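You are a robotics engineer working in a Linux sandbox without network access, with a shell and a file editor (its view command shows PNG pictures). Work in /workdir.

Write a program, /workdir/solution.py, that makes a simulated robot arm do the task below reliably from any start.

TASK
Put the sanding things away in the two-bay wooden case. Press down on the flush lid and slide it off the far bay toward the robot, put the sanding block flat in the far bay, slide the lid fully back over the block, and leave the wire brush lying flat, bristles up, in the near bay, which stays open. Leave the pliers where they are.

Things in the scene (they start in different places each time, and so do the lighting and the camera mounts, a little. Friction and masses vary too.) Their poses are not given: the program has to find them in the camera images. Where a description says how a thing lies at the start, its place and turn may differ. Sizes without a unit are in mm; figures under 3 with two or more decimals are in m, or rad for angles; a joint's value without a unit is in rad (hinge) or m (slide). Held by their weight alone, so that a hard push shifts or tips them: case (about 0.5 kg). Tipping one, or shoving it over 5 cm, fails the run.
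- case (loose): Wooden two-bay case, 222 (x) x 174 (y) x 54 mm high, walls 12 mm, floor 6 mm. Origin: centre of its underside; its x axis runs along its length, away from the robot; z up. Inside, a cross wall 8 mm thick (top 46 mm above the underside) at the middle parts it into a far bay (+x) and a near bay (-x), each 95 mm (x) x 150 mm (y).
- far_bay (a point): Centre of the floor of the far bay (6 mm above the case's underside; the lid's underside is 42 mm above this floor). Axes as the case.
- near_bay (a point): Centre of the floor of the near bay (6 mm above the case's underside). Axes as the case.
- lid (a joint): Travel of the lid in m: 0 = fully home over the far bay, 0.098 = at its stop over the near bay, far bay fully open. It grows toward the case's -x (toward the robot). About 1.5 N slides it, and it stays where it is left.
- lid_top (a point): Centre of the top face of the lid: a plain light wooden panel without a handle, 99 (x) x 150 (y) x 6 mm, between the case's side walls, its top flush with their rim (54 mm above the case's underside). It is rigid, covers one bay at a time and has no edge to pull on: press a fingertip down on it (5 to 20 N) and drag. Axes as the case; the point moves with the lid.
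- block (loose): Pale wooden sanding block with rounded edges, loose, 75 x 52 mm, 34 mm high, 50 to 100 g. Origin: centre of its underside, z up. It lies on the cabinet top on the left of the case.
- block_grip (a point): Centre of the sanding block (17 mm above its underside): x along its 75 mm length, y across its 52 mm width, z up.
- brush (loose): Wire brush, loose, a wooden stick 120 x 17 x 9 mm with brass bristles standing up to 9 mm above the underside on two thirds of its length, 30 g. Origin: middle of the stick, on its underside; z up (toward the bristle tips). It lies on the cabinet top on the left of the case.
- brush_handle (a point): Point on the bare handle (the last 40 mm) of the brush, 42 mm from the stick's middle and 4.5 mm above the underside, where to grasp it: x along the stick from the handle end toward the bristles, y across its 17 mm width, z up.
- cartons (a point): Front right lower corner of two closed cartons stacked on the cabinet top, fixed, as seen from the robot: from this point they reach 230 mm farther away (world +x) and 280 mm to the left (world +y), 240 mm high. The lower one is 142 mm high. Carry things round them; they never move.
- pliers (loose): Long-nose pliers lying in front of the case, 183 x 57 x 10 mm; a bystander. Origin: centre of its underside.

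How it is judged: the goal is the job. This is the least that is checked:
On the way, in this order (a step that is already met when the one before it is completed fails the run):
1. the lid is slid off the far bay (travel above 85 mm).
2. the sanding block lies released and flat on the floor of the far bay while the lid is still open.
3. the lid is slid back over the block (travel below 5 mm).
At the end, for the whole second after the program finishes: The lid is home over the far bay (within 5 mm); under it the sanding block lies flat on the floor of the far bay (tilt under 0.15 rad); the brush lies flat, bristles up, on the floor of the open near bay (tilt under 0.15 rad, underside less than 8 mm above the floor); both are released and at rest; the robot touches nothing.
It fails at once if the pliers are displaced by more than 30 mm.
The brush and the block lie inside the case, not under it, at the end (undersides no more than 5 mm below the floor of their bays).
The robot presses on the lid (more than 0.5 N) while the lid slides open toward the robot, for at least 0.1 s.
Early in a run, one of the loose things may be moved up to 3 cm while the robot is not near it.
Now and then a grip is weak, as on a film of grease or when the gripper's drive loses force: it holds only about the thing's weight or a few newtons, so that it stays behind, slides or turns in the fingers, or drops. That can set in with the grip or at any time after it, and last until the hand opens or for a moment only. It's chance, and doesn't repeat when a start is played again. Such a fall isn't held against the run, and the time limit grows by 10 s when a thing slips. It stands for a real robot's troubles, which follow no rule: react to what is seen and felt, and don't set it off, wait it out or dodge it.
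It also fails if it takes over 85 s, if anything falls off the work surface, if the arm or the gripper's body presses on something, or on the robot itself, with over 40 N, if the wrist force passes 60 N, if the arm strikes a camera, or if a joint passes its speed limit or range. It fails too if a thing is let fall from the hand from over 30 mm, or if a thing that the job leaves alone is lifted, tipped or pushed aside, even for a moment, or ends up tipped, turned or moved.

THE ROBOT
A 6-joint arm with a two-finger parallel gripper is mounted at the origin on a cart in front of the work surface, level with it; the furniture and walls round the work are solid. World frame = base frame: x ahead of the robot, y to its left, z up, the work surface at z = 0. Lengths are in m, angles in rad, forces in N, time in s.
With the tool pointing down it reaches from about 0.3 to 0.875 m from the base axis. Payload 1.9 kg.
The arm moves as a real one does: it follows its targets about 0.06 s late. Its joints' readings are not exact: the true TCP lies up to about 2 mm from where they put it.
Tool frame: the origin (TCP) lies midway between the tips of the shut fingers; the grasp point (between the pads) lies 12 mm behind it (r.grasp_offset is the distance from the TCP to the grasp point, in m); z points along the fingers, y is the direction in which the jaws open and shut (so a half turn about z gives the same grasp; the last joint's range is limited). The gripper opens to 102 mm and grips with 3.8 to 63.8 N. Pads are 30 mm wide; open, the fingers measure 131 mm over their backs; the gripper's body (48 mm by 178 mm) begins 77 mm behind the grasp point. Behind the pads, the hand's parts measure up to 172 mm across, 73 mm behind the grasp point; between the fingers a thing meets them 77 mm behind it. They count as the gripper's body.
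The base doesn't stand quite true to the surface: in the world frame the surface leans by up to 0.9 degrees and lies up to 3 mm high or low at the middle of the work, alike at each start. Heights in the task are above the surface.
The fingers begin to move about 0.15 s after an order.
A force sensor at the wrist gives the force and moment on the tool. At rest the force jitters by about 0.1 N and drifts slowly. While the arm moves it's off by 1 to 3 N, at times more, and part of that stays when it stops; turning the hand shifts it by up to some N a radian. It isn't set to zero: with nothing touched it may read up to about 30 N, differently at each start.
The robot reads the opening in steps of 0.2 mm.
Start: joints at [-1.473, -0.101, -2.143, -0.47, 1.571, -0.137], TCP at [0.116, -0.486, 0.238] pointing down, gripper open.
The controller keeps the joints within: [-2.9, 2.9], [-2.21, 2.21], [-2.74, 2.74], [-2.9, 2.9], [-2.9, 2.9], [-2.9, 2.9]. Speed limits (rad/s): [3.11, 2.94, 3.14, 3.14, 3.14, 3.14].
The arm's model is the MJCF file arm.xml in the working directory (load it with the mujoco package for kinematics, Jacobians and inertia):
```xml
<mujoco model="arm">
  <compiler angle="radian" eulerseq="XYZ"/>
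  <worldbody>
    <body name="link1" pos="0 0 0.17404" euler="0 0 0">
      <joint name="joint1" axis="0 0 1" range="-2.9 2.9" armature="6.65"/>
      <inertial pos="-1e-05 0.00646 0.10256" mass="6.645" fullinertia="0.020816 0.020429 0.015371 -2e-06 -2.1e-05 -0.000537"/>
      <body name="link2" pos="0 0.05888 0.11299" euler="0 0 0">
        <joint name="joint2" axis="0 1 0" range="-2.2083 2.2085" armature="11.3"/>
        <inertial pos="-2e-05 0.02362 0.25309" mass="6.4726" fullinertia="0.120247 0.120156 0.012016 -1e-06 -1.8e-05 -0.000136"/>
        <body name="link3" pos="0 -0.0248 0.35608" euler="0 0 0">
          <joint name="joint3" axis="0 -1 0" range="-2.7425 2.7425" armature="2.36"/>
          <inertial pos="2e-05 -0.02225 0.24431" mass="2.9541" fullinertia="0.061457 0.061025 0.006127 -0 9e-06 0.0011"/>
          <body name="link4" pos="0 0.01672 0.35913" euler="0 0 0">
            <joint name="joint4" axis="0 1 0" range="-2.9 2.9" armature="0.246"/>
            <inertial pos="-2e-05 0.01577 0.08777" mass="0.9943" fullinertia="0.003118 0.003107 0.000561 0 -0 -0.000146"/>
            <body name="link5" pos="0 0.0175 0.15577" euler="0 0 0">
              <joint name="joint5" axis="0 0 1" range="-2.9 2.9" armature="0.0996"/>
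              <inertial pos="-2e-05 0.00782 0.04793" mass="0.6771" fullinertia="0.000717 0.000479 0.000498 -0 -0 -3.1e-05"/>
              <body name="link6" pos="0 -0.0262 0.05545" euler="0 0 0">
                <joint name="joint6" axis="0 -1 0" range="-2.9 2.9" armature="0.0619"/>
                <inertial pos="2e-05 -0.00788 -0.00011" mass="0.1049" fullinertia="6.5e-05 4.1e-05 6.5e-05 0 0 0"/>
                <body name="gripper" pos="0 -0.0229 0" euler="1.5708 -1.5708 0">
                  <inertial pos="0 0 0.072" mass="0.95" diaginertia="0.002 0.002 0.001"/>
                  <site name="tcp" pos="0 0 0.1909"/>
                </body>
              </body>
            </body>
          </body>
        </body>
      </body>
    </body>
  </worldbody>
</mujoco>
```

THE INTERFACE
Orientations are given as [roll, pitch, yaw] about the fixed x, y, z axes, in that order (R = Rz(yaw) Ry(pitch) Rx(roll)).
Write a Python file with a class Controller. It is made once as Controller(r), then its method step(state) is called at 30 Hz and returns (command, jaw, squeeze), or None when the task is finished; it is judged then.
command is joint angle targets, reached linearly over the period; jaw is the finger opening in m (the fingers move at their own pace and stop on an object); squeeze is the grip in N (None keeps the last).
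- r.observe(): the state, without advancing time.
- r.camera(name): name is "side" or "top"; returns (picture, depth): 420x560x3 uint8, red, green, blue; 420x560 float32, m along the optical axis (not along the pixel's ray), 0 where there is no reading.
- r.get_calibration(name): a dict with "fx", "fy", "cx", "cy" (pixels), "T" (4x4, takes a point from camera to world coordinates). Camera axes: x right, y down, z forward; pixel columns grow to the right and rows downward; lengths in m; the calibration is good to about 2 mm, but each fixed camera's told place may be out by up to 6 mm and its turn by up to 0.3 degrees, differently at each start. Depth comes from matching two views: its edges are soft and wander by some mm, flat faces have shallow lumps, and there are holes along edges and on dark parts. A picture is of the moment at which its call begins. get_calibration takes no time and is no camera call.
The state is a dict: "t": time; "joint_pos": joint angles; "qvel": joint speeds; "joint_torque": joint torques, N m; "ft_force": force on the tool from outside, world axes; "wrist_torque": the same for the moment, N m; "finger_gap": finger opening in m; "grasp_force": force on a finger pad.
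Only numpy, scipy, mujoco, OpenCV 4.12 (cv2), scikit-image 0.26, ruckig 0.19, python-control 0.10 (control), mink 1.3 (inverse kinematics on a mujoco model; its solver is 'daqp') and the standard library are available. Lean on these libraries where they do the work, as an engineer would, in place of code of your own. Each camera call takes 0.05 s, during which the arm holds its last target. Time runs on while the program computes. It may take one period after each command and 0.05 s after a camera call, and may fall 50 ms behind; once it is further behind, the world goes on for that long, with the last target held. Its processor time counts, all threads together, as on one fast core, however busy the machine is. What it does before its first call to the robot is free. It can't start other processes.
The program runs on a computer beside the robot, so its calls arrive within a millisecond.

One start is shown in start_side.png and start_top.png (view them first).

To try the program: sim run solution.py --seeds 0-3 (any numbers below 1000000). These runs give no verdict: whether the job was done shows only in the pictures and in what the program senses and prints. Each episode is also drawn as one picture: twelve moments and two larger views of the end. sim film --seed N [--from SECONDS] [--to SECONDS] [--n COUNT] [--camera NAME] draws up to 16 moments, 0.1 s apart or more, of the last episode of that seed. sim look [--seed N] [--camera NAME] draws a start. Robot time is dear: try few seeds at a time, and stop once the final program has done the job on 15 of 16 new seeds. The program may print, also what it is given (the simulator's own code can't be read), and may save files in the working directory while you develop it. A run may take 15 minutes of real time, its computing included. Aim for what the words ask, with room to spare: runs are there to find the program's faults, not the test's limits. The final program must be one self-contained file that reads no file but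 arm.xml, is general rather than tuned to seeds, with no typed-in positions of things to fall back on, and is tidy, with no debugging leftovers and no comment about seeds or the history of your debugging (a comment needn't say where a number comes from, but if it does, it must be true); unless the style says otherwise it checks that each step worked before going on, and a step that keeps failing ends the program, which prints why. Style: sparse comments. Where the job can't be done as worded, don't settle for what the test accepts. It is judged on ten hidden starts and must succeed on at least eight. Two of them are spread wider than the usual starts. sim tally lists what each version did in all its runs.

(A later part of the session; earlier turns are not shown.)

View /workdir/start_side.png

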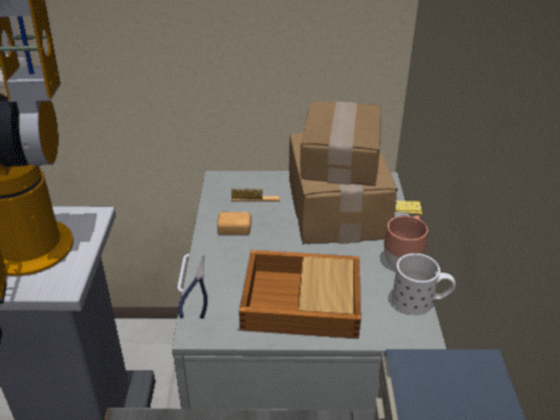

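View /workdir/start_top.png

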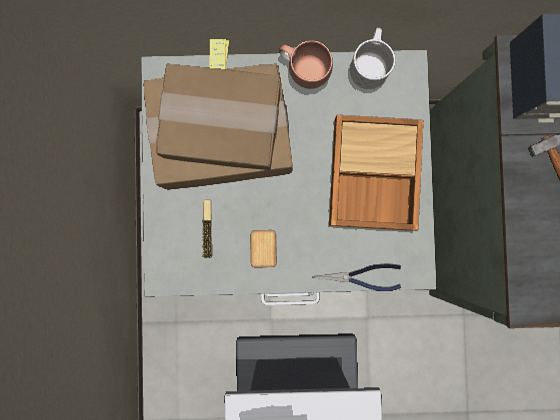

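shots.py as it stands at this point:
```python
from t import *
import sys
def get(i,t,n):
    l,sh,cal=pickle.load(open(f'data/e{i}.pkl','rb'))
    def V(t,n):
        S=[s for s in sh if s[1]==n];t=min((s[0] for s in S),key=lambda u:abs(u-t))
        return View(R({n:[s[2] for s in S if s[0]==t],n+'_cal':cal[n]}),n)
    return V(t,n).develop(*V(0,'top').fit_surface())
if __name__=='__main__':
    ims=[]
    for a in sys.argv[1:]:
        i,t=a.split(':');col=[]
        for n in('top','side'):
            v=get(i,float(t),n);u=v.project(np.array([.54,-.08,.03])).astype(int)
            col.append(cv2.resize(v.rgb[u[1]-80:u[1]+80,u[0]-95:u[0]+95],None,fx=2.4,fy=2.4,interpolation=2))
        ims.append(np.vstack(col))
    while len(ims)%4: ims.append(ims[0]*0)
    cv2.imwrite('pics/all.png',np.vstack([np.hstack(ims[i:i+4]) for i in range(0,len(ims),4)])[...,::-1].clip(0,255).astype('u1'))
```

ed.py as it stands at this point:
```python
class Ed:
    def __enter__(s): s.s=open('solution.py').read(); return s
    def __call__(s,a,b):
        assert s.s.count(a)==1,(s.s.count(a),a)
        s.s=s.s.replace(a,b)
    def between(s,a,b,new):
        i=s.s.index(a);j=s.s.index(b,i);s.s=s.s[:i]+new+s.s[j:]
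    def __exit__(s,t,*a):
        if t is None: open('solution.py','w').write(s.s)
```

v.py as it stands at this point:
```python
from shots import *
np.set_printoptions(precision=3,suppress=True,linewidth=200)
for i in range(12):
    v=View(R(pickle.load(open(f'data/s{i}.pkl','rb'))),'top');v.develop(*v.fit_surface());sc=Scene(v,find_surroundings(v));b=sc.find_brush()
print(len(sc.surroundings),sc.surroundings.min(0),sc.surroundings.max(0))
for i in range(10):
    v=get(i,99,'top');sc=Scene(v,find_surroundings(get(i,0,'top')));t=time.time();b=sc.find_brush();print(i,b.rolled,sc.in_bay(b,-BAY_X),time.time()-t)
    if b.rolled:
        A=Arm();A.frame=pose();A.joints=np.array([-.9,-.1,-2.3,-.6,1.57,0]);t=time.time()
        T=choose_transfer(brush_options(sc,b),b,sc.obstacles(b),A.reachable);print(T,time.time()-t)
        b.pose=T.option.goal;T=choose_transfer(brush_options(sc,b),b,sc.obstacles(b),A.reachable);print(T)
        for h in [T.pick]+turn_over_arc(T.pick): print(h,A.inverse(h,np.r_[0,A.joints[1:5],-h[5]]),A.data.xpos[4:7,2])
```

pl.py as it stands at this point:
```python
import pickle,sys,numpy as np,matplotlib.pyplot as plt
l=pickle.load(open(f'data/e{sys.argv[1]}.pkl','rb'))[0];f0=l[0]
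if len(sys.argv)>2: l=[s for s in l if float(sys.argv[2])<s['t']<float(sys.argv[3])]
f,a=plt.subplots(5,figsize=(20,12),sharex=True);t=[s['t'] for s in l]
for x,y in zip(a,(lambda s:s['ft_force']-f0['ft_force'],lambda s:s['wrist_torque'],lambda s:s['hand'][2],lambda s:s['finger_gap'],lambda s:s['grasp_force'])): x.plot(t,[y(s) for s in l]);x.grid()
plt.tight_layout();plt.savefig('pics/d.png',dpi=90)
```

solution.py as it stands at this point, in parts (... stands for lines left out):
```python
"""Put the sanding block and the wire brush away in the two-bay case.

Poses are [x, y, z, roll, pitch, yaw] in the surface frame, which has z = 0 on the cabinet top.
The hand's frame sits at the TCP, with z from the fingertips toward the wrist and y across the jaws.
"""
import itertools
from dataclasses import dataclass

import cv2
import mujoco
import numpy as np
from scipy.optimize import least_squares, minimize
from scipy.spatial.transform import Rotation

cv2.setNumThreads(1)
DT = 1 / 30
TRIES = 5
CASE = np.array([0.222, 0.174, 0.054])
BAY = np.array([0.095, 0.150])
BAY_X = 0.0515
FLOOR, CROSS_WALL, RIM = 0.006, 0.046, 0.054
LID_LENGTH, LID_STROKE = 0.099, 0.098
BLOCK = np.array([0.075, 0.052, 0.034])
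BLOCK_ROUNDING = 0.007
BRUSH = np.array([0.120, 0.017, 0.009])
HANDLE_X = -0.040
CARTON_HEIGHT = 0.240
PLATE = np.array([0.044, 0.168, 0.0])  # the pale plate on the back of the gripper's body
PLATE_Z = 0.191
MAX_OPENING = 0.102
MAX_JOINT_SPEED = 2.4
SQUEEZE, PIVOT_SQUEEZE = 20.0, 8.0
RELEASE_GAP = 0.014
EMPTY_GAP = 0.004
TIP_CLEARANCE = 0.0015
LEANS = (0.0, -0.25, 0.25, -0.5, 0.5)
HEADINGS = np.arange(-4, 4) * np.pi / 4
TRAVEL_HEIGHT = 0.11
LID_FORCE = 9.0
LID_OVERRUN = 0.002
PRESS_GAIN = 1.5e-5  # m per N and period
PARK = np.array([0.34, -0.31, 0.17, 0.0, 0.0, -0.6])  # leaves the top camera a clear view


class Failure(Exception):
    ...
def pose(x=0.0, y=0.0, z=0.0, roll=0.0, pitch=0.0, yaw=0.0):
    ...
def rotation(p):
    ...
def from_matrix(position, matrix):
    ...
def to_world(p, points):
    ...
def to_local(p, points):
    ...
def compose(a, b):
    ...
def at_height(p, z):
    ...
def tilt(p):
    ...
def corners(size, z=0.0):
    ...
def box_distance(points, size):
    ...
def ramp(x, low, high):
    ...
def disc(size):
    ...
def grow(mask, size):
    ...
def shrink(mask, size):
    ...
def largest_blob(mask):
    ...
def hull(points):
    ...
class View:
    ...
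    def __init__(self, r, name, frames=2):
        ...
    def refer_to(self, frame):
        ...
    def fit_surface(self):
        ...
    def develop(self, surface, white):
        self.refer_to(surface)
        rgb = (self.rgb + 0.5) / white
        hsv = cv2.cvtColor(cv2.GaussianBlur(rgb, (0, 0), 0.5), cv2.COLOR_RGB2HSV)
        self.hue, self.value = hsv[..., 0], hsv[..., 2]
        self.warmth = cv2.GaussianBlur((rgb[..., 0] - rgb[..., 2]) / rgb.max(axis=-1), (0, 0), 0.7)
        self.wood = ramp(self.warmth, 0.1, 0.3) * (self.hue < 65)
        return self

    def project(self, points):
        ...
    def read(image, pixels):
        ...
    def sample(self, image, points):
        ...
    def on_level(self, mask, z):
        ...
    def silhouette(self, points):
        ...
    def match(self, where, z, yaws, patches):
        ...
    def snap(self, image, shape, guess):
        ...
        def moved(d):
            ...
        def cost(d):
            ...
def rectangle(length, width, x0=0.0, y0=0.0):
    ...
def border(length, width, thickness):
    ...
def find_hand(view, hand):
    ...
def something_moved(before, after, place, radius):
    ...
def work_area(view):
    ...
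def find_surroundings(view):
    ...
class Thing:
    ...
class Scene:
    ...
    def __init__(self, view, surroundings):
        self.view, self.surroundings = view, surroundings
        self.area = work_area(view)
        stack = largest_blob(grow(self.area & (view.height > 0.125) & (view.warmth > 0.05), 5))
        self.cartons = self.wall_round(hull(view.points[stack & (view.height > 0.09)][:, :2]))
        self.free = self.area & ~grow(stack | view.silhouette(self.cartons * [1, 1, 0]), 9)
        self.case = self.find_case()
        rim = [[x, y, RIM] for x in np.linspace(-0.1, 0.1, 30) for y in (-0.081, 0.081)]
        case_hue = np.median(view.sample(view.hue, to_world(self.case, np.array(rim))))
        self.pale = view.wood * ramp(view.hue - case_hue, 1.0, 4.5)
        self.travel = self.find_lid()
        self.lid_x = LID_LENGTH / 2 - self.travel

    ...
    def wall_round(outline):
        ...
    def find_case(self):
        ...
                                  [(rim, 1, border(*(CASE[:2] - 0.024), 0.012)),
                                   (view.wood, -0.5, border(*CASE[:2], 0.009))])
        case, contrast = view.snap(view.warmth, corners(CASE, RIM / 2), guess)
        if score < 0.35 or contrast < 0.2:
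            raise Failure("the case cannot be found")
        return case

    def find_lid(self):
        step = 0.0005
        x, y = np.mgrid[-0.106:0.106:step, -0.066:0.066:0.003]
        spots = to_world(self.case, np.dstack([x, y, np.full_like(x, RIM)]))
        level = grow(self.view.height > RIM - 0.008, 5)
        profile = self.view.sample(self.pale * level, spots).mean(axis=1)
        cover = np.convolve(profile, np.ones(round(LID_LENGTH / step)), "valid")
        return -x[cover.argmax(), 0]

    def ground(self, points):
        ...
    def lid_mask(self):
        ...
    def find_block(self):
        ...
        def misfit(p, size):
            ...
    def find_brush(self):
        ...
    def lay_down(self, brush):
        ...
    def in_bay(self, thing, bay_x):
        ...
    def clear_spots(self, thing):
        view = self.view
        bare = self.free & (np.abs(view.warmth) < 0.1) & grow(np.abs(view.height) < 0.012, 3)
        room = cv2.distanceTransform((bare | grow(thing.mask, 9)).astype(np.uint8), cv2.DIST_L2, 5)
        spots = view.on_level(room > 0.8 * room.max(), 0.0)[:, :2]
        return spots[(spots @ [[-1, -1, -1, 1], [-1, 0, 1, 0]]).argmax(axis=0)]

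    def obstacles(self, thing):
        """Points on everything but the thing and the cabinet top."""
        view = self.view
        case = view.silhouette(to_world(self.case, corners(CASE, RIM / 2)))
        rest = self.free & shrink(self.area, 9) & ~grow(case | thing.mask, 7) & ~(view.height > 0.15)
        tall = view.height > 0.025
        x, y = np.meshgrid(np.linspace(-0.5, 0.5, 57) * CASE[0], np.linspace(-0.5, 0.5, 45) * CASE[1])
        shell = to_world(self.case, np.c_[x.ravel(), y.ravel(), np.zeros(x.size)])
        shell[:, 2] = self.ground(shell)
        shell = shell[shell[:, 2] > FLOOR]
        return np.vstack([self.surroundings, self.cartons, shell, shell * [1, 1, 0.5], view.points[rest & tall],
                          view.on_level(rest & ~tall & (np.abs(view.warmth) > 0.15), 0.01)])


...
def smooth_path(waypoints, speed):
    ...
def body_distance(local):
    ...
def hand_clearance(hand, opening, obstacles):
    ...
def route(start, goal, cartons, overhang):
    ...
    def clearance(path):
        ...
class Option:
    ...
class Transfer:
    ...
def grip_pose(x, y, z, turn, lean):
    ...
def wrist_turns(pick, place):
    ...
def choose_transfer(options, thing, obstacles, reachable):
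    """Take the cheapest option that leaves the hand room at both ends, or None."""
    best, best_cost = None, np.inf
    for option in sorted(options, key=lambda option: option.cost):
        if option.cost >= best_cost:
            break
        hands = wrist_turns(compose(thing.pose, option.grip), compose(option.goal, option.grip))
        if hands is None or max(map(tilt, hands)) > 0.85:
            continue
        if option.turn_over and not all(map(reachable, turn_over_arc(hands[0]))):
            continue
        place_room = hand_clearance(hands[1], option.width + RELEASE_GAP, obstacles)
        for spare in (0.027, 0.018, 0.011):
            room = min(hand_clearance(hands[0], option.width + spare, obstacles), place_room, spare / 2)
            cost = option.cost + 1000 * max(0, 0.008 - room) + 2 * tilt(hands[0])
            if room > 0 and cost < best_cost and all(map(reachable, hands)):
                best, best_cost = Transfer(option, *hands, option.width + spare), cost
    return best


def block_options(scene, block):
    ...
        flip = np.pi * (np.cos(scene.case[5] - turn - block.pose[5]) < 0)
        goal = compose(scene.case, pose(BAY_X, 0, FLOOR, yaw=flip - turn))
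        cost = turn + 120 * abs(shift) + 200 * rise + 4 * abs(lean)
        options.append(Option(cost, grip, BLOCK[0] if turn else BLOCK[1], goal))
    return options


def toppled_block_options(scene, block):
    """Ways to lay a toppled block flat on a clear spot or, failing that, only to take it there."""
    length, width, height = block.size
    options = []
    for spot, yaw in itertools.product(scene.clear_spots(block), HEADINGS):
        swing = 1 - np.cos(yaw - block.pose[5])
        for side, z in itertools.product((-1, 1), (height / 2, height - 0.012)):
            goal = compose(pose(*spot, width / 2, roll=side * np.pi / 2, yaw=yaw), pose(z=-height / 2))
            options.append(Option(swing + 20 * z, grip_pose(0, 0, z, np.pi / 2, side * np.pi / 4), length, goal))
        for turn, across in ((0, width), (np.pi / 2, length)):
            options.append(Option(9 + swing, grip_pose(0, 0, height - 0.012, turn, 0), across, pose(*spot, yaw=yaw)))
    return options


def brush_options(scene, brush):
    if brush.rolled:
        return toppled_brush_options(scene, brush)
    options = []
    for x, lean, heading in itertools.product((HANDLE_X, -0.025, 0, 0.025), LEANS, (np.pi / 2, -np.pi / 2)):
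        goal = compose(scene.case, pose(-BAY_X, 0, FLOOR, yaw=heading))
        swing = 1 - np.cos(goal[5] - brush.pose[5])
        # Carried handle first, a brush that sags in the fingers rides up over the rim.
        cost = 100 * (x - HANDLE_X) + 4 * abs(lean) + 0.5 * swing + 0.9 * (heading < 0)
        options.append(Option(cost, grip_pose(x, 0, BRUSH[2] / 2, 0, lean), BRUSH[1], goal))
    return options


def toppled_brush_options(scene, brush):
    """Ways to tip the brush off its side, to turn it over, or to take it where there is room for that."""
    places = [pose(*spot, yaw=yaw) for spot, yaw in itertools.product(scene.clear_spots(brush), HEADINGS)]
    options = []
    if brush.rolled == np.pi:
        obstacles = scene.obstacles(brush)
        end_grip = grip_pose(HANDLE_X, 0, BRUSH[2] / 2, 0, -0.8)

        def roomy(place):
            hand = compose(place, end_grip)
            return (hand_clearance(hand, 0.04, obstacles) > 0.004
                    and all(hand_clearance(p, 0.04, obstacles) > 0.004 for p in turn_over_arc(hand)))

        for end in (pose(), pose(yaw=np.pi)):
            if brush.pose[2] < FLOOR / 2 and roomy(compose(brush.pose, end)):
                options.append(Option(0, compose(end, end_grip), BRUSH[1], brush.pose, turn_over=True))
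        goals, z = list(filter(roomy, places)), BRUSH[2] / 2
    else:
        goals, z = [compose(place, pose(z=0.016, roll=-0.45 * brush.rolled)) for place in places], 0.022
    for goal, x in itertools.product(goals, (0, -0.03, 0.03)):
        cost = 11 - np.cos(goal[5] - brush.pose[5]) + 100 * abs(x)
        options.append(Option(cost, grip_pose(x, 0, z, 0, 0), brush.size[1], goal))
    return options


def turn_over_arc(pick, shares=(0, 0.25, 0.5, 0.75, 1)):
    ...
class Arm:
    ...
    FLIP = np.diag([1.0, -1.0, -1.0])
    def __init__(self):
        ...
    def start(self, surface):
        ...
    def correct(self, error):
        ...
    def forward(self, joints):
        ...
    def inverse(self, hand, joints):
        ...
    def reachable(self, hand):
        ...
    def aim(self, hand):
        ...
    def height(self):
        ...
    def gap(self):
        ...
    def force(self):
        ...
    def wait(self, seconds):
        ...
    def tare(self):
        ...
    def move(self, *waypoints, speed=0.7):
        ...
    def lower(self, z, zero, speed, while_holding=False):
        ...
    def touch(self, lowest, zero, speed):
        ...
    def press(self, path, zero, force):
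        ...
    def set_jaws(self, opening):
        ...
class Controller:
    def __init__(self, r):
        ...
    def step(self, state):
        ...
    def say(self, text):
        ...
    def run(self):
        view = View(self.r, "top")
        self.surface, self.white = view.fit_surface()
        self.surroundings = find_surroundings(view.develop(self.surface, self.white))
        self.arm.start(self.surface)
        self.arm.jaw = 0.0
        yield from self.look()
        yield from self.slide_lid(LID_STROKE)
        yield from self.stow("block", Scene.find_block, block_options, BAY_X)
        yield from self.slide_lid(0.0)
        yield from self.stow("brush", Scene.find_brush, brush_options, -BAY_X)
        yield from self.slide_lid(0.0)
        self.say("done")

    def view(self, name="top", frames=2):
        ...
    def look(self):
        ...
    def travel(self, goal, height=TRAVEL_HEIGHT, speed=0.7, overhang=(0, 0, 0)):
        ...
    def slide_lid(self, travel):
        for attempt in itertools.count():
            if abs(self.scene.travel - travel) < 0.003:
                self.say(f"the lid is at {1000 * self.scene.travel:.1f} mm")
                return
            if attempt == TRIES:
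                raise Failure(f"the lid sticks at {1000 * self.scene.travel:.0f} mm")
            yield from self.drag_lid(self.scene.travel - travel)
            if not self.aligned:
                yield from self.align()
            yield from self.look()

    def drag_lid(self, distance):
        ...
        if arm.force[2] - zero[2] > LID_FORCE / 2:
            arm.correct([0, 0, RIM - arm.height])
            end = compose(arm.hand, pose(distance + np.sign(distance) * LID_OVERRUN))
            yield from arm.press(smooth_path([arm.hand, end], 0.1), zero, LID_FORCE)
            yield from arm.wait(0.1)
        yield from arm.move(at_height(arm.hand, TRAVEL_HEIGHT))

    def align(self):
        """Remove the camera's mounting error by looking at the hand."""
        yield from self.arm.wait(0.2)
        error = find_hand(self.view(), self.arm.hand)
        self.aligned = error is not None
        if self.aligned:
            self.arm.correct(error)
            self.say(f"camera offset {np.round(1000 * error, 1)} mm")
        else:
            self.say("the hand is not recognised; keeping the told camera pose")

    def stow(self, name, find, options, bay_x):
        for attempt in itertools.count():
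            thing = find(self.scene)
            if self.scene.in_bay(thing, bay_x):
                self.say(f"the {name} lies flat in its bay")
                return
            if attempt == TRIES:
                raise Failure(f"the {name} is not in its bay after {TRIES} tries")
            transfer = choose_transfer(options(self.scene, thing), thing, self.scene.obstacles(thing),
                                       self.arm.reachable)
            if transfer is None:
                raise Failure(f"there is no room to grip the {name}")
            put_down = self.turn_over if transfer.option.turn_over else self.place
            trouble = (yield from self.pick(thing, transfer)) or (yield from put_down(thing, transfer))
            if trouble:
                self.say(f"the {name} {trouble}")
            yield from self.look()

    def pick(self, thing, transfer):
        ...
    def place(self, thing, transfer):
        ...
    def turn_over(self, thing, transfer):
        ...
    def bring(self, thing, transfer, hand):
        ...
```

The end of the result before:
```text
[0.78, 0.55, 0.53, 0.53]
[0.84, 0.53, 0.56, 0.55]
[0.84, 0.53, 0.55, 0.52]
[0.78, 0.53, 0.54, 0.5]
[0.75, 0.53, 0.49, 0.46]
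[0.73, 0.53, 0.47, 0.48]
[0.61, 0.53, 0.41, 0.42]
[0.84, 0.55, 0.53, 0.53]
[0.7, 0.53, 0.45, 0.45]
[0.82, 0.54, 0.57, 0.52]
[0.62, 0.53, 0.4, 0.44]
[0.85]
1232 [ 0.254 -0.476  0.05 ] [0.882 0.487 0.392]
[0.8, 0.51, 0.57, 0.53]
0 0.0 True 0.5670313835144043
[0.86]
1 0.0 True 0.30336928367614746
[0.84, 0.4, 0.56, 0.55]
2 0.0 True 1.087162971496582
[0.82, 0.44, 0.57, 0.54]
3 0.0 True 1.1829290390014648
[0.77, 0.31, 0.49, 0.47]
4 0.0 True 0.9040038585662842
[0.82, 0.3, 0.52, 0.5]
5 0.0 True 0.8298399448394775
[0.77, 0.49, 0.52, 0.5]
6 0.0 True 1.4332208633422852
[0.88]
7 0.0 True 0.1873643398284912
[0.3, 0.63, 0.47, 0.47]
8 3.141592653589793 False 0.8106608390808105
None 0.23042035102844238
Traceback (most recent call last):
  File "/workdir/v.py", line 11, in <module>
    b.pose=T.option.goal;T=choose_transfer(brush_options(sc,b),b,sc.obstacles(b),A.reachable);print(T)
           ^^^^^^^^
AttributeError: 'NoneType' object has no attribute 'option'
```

```bash
cd /workdir; cat > v2.py <<'E'
from shots import *
import matplotlib.pyplot as plt,io,contextlib
vs=[]
for i in range(12):
    v=View(R(pickle.load(open(f'data/s{i}.pkl','rb'))),'top');vs.append(v.develop(*v.fit_surface()))
vs+=[get(i,99,'top') for i in range(10)];A=[];B=[];C=[]
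for v in vs:
    sc=Scene(v,None)
    with contextlib.redirect_stdout(io.StringIO()): b=sc.find_brush()
    x,y=np.mgrid[-.075:.075:.001,-.022:.022:.001];P=to_world(b.pose,np.dstack([x,y,x*0+.012]))
    L=np.log(v.rgb.max(-1)+1);sp=cv2.medianBlur(cv2.blur(abs(L-cv2.medianBlur(L,3)),(3,3)),5)
    A.append(v.sample(v.value,P));B.append(v.sample(sp,P));C.append(v.sample(sc.pale,P))
f,a=plt.subplots(3,figsize=(20,10))
for x,m in zip(a,(A,B,C)): plt.colorbar(x.imshow(np.hstack(m),cmap='turbo'))
plt.tight_layout();plt.savefig('pics/d.png',dpi=90)
E
python v2.py
```

View /workdir/pics/d.png

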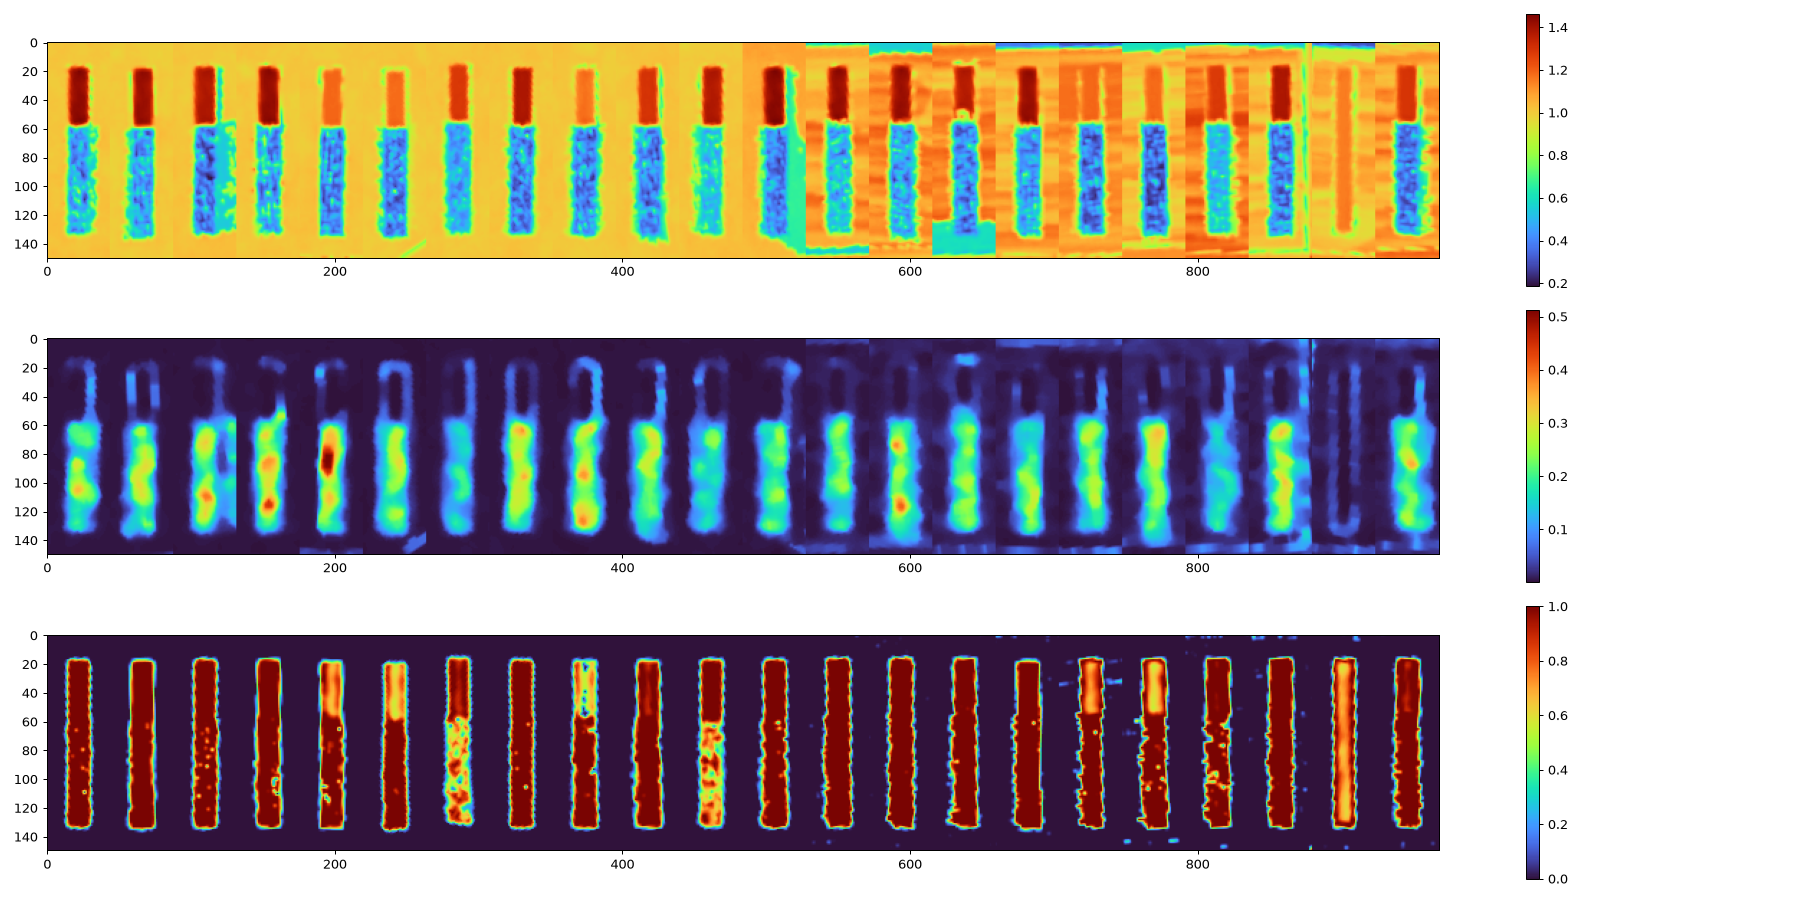

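```bash
cd /workdir; python - <<'E'
from ed import Ed
with Ed() as e:
    e("(rgb[..., 0] - rgb[..., 2]) / rgb.max(axis=-1)","(np.maximum(red, green) - blue) / np.maximum.reduce([red, green, blue])")
    e("        self.warmth = cv2.GaussianBlur((np.maximum(red, green) - blue) / np.maximum.reduce([red, green, blue]), (0, 0), 0.7)",
      "        yellow, blue = np.maximum(rgb[..., 0], rgb[..., 1]), rgb[..., 2]\n        self.warmth = cv2.GaussianBlur((yellow - blue) / np.maximum(yellow, blue), (0, 0), 0.7)")
    e("ramp(self.warmth, 0.1, 0.3) * (self.hue < 65)","ramp(self.warmth / np.maximum(cv2.dilate(self.warmth, disc(3)), 0.2), 0.35, 0.7) * (self.hue < 110)")
    e("""        case_hue = np.median(view.sample(view.hue, to_world(self.case, np.array(rim))))
        self.pale = view.wood * ramp(view.hue - case_hue, 1.0, 4.5)
        self.travel = self.find_lid()
""","""        hue, warmth = (np.median(view.sample(image, to_world(self.case, np.array(rim))))
                       for image in (view.hue, view.warmth))
        self.pale = view.wood * ramp(view.hue - hue, 1.0, 4.5)
        self.travel = self.find_lid(np.maximum(self.pale, ramp(warmth - view.warmth, 0.06, 0.2)))
""")
    e("def find_lid(self):","def find_lid(self, lighter):")
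    e("self.pale * level","lighter * level")
    e("> 0.85:\n                break","> 0.72:\n                break")
    e("def toppled_block_options",'''def freeing_drag(scene, thing):
    """Where to press on a hemmed-in thing and how far to drag it, or None."""
    if abs(thing.pose[2] - FLOOR) < 0.002:
        bay_x = BAY_X * np.sign(to_local(scene.case, thing.pose[:3])[0])
        target = to_world(scene.case, np.array([bay_x, 0, 0]))[:2]
    else:
        target = min(scene.clear_spots(thing), key=lambda spot: np.linalg.norm(spot - thing.pose[:2]))
    shift = target - thing.pose[:2]
    shift /= max(1, np.linalg.norm(shift) / 0.05)
    top = to_world(thing.pose, thing.size * [0, 0, 1])
    obstacles = scene.obstacles(thing)
    hands = [pose(*top, yaw=yaw) for yaw in scene.case[5] + np.arange(-4, 4) * np.pi / 8]
    rooms = [min(hand_clearance(p, 0, obstacles) for p in (hand, hand + pose(*shift))) for hand in hands]
    return (hands[np.argmax(rooms)], shift) if max(rooms) > 0 else None


def toppled_block_options''')
    e.between("            yield from self.drag_lid(","    def align(",'''            distance = self.scene.travel - travel
            shift = rotation(self.scene.case)[:2, 0] * (distance + np.sign(distance) * LID_OVERRUN)
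            lid = compose(self.scene.case, pose(self.scene.lid_x, 0, RIM))
            felt_at = yield from self.drag(lid, shift, LID_FORCE, 0.015)
            if felt_at is not None:
                self.arm.correct([0, 0, RIM - felt_at])
                if not self.aligned:
                    yield from self.align()
            yield from self.look()

    def drag(self, spot, shift, force, speed):
        """Press the shut fingertips on a spot and drag it; return the height at which it was felt, or None."""
        arm = self.arm
        arm.jaw = 0.0
        margin = 0.009 if self.aligned else 0.016
        yield from self.travel(spot + pose(z=margin))
        zero = yield from arm.tare()
        if something_moved(self.side, self.view("side", 1), self.scene.case, 0.15):
            self.say("the case has moved since the last look")
            return None
        if (yield from arm.touch(spot[2] - margin, zero, speed)):
            yield from arm.press([arm.hand] * 12, zero, force)
        if arm.force[2] - zero[2] < force / 3:
            self.say("the fingertips found nothing to press on")
            return None
        felt_at = arm.height
        yield from arm.press(smooth_path([arm.hand, arm.hand + pose(*shift)], 0.1), zero, force)
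        yield from arm.wait(0.1)
        yield from arm.move(at_height(arm.hand, TRAVEL_HEIGHT))
        return felt_at

''')
    e.between("            if transfer is None:","            yield from self.look()",'''            if transfer:
                put_down = self.turn_over if transfer.option.turn_over else self.place
                trouble = (yield from self.pick(thing, transfer)) or (yield from put_down(thing, transfer))
                if trouble:
                    self.say(f"the {name} {trouble}")
            elif drag := freeing_drag(self.scene, thing):
                self.say(f"dragging the {name} clear to make room for the fingers")
                yield from self.drag(*drag, DRAG_FORCE, 0.008)
            else:
                raise Failure(f"there is no room to grip the {name}")
''')
    e("""tries")
            transfer""","""tries")
            if thing.rolled:
                self.say(f"the {name} has toppled and must be righted")
            transfer""")
    e("LID_FORCE = 9.0","LID_FORCE, DRAG_FORCE = 9.0, 5.0")
s=open('v.py').read()
s=s.replace("        T=choose","        d=freeing_drag(sc,b);print(d);b.pose[:2]+=d[1]\n        T=choose",1)
open('v.py','w').write(s)
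E
python v.py; cat > v3.py <<'E'
from shots import *
import io,contextlib
np.set_printoptions(precision=1,suppress=True,linewidth=200)
for i in range(12):
    o=[]
    for g in (1,.55,1.12,1.25):
        v=View(R(pickle.load(open(f'data/s{i}.pkl','rb'))),'top');v.rgb=np.minimum(v.rgb*g,np.maximum(np.percentile(v.rgb,99.9,(0,1)),225)).astype('f4');v.develop(*v.fit_surface())
        try:
          with contextlib.redirect_stdout(io.StringIO()):
            sc=Scene(v,None);b=sc.find_block();u=sc.find_brush()
          x=np.r_[sc.case[:2],sc.travel,b.pose[:3],b.rolled,to_world(u.pose,np.array([-.04,0,0])),u.rolled]
          if g==1: x0=x
          o.append((round(1000*abs(x-x0).max().item(),1),int(abs(x-x0).argmax())) if g!=1 else (b.pose[2].item(),b.rolled,u.rolled,round(sc.travel.item(),4)))
        except Failure as f: o.append(str(f))
    print(i,o)
E
python v3.py
```

```text
[0.78]
[0.85]
[0.85]
[0.79]
[0.85]
[0.84]
[0.8]
[0.85]
[0.88]
[0.85]
[0.74]
[0.86]
1232 [ 0.254 -0.476  0.05 ] [0.882 0.487 0.392]
[0.8]
0 0.0 True 0.1719975471496582
[0.84]
1 0.0 True 0.4918711185455322
[0.84]
2 0.0 True 0.4190073013305664
[0.82]
3 0.0 True 0.3555335998535156
[0.82]
4 0.0 True 0.3362386226654053
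[0.88]
5 0.0 True 0.3163912296295166
[0.78]
6 0.0 True 0.44341564178466797
[0.87]
7 0.0 True 0.30197978019714355
[0.35, 0.75, 0.59, 0.59]
8 3.141592653589793 False 1.1166276931762695
(array([ 0.589, -0.178,  0.015,  0.   ,  0.   ,  0.111]), array([-0.02 , -0.001]))
Transfer(option=Option(cost=np.float64(11.810129712106928), grip=array([0.   , 0.   , 0.002, 0.   , 0.   , 0.   ]), width=np.float64(0.017), goal=array([ 0.453, -0.021,  0.   ,  0.   ,  0.   , -0.785]), turn_over=False), pick=array([ 0.569, -0.179,  0.007,  0.   ,  0.   ,  1.73 ]), place=array([ 0.453, -0.021,  0.002,  0.   ,  0.   , -0.785]), opening=np.float64(0.044)) 0.17756342887878418
Transfer(option=Option(cost=np.float64(10.0), grip=array([0.   , 0.   , 0.002, 0.   , 0.   , 0.   ]), width=np.float64(0.017), goal=array([ 0.453, -0.021,  0.   ,  0.   ,  0.   , -0.785]), turn_over=False), pick=array([ 0.453, -0.021,  0.002,  0.   ,  0.   , -0.785]), place=array([ 0.453, -0.021,  0.002,  0.   ,  0.   , -0.785]), opening=np.float64(0.044))
[ 0.453 -0.021  0.002  0.     0.    -0.785] [-0.197  0.522 -2.454 -1.405  1.571  0.588] [0.242 0.242 0.215]
[ 0.453 -0.021  0.093  0.    -0.    -0.785] [-0.197  0.14  -2.454 -1.023  1.571  0.588] [0.333 0.333 0.307]
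[ 0.453 -0.021  0.079  0.    -0.    -0.785] [-0.197  0.194 -2.461 -1.084  1.571  0.588] [0.319 0.319 0.293]
[ 0.453 -0.021  0.059  0.    -0.    -0.785] [-0.197  0.276 -2.466 -1.172  1.571  0.588] [0.299 0.299 0.272]
[ 0.453 -0.021  0.034  0.    -0.    -0.785] [-0.197  0.382 -2.466 -1.277  1.571  0.588] [0.274 0.274 0.248]
[ 0.453 -0.021  0.007  0.    -0.    -0.785] [-0.197  0.5   -2.457 -1.386  1.571  0.588] [0.247 0.247 0.22 ]
[0.87]
9 0.0 True 0.28551578521728516
0 [(0.0, 0.0, 0.0, 0.001), (0.1, 7), (0.1, 7), (0.1, 7)]
1 [(0.0, 0.0, 0.0, 0.0015), (0.1, 8), (0.0, 8), (0.0, 1)]
2 [(0.0, 0.0, 0.0, 0.004), (0.0, 0), (0.5, 2), (0.5, 2)]
3 [(0.0, 0.0, 0.0, 0.0075), (0.0, 0), (0.5, 2), (1.0, 2)]
4 [(0.0, 0.0, 0.0, 0.0075), (0.5, 4), (0.9, 3), (3141.6, 10)]
5 [(0.0, 0.0, 0.0, 0.0025), (0.1, 4), (0.1, 7), (0.7, 4)]
6 [(0.0, 0.0, 0.0, 0.001), (0.0, 0), (0.1, 3), (1.3, 3)]
7 [(0.0, 0.0, 0.0, 0.001), (0.0, 4), (0.1, 7), (0.2, 8)]
8 [(0.0, 0.0, 0.0, 0.001), (0.1, 8), (0.3, 3), (3141.6, 10)]
9 [(0.0, 0.0, 0.0, 0.0065), (0.0, 0), (0.5, 2), (1.3, 3)]
10 [(0.0, 0.0, 0.0, 0.0065), (0.0, 8), (0.0, 8), (0.5, 2)]
11 [(0.0, 0.0, 0.0, 0.002), (0.5, 2), (0.5, 2), (0.5, 2)]
```

```bash
cd /workdir; python - <<'E'
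from ed import Ed
with Ed() as e:
    e("def brush_options(scene, brush):","def brush_options(scene, brush, reachable):")
    e("return toppled_brush_options(scene, brush)","return toppled_brush_options(scene, brush, reachable)")
    e("def toppled_brush_options(scene, brush):","def toppled_brush_options(scene, brush, reachable):")
    e("""        if option.turn_over and not all(map(reachable, turn_over_arc(hands[0]))):
            continue
""","")
    e.between("            hand = compose(place, end_grip)","        for end in",'''            hands = wrist_turns(*[compose(place, end_grip)] * 2)
            return hands is not None and all(hand_clearance(hand, 0.04, obstacles) > 0.004 and reachable(hand)
                                             for hand in [hands[0], *turn_over_arc(hands[0])])

''')
    e("        goals, z = list(filter(roomy, places)), BRUSH[2] / 2\n","        if options:\n            return options\n        goals, z = list(filter(roomy, places)), BRUSH[2] / 2\n")
    e("Scene.find_brush, brush_options,","Scene.find_brush, partial(brush_options, reachable=self.arm.reachable),")
    e("import dataclass\n","import dataclass\nfrom functools import partial\n")
    e("np.abs(view.warmth) < 0.1)","np.abs(view.warmth) < 0.05)")
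    e("np.abs(view.warmth) > 0.15)","np.abs(view.warmth) > 0.06)")
E
python v.py | tail -12; cat > v2.py <<'E'
from shots import *
import matplotlib.pyplot as plt
f,a=plt.subplots(2,4,figsize=(20,12))
for i,x in zip((0,2,4,5,6,8,10,11),a.flat):
    v=View(R(pickle.load(open(f'data/s{i}.pkl','rb'))),'top');v.develop(*v.fit_surface());sc=Scene(v,find_surroundings(v));b=sc.find_block();O=sc.obstacles(b)
    x.scatter(*O[:,:2].T,c=O[:,2],s=3);x.plot(*sc.clear_spots(b).T,'r*');x.plot(*b.pose[:2],'go');x.set_aspect(1)
plt.tight_layout();plt.savefig('pics/d.png',dpi=80)
E
python v2.py
```

View /workdir/pics/d.png

```text
3 0.0 True 0.3585519790649414
[0.82]
4 0.0 True 0.34744715690612793
[0.88]
5 0.0 True 0.3117227554321289
[0.78]
6 0.0 True 0.4520876407623291
[0.87]
7 0.0 True 0.3136556148529053
[0.35, 0.75, 0.59, 0.59]
8 3.141592653589793 False 1.1665375232696533
(array([ 0.589, -0.178,  0.015,  0.   ,  0.   ,  0.111]), array([-0.02 , -0.001]))
Traceback (most recent call last):
  File "/workdir/v.py", line 11, in <module>
    T=choose_transfer(brush_options(sc,b),b,sc.obstacles(b),A.reachable);print(T,time.time()-t)
                      ~~~~~~~~~~~~~^^^^^^
TypeError: brush_options() missing 1 required positional argument: 'reachable'
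```

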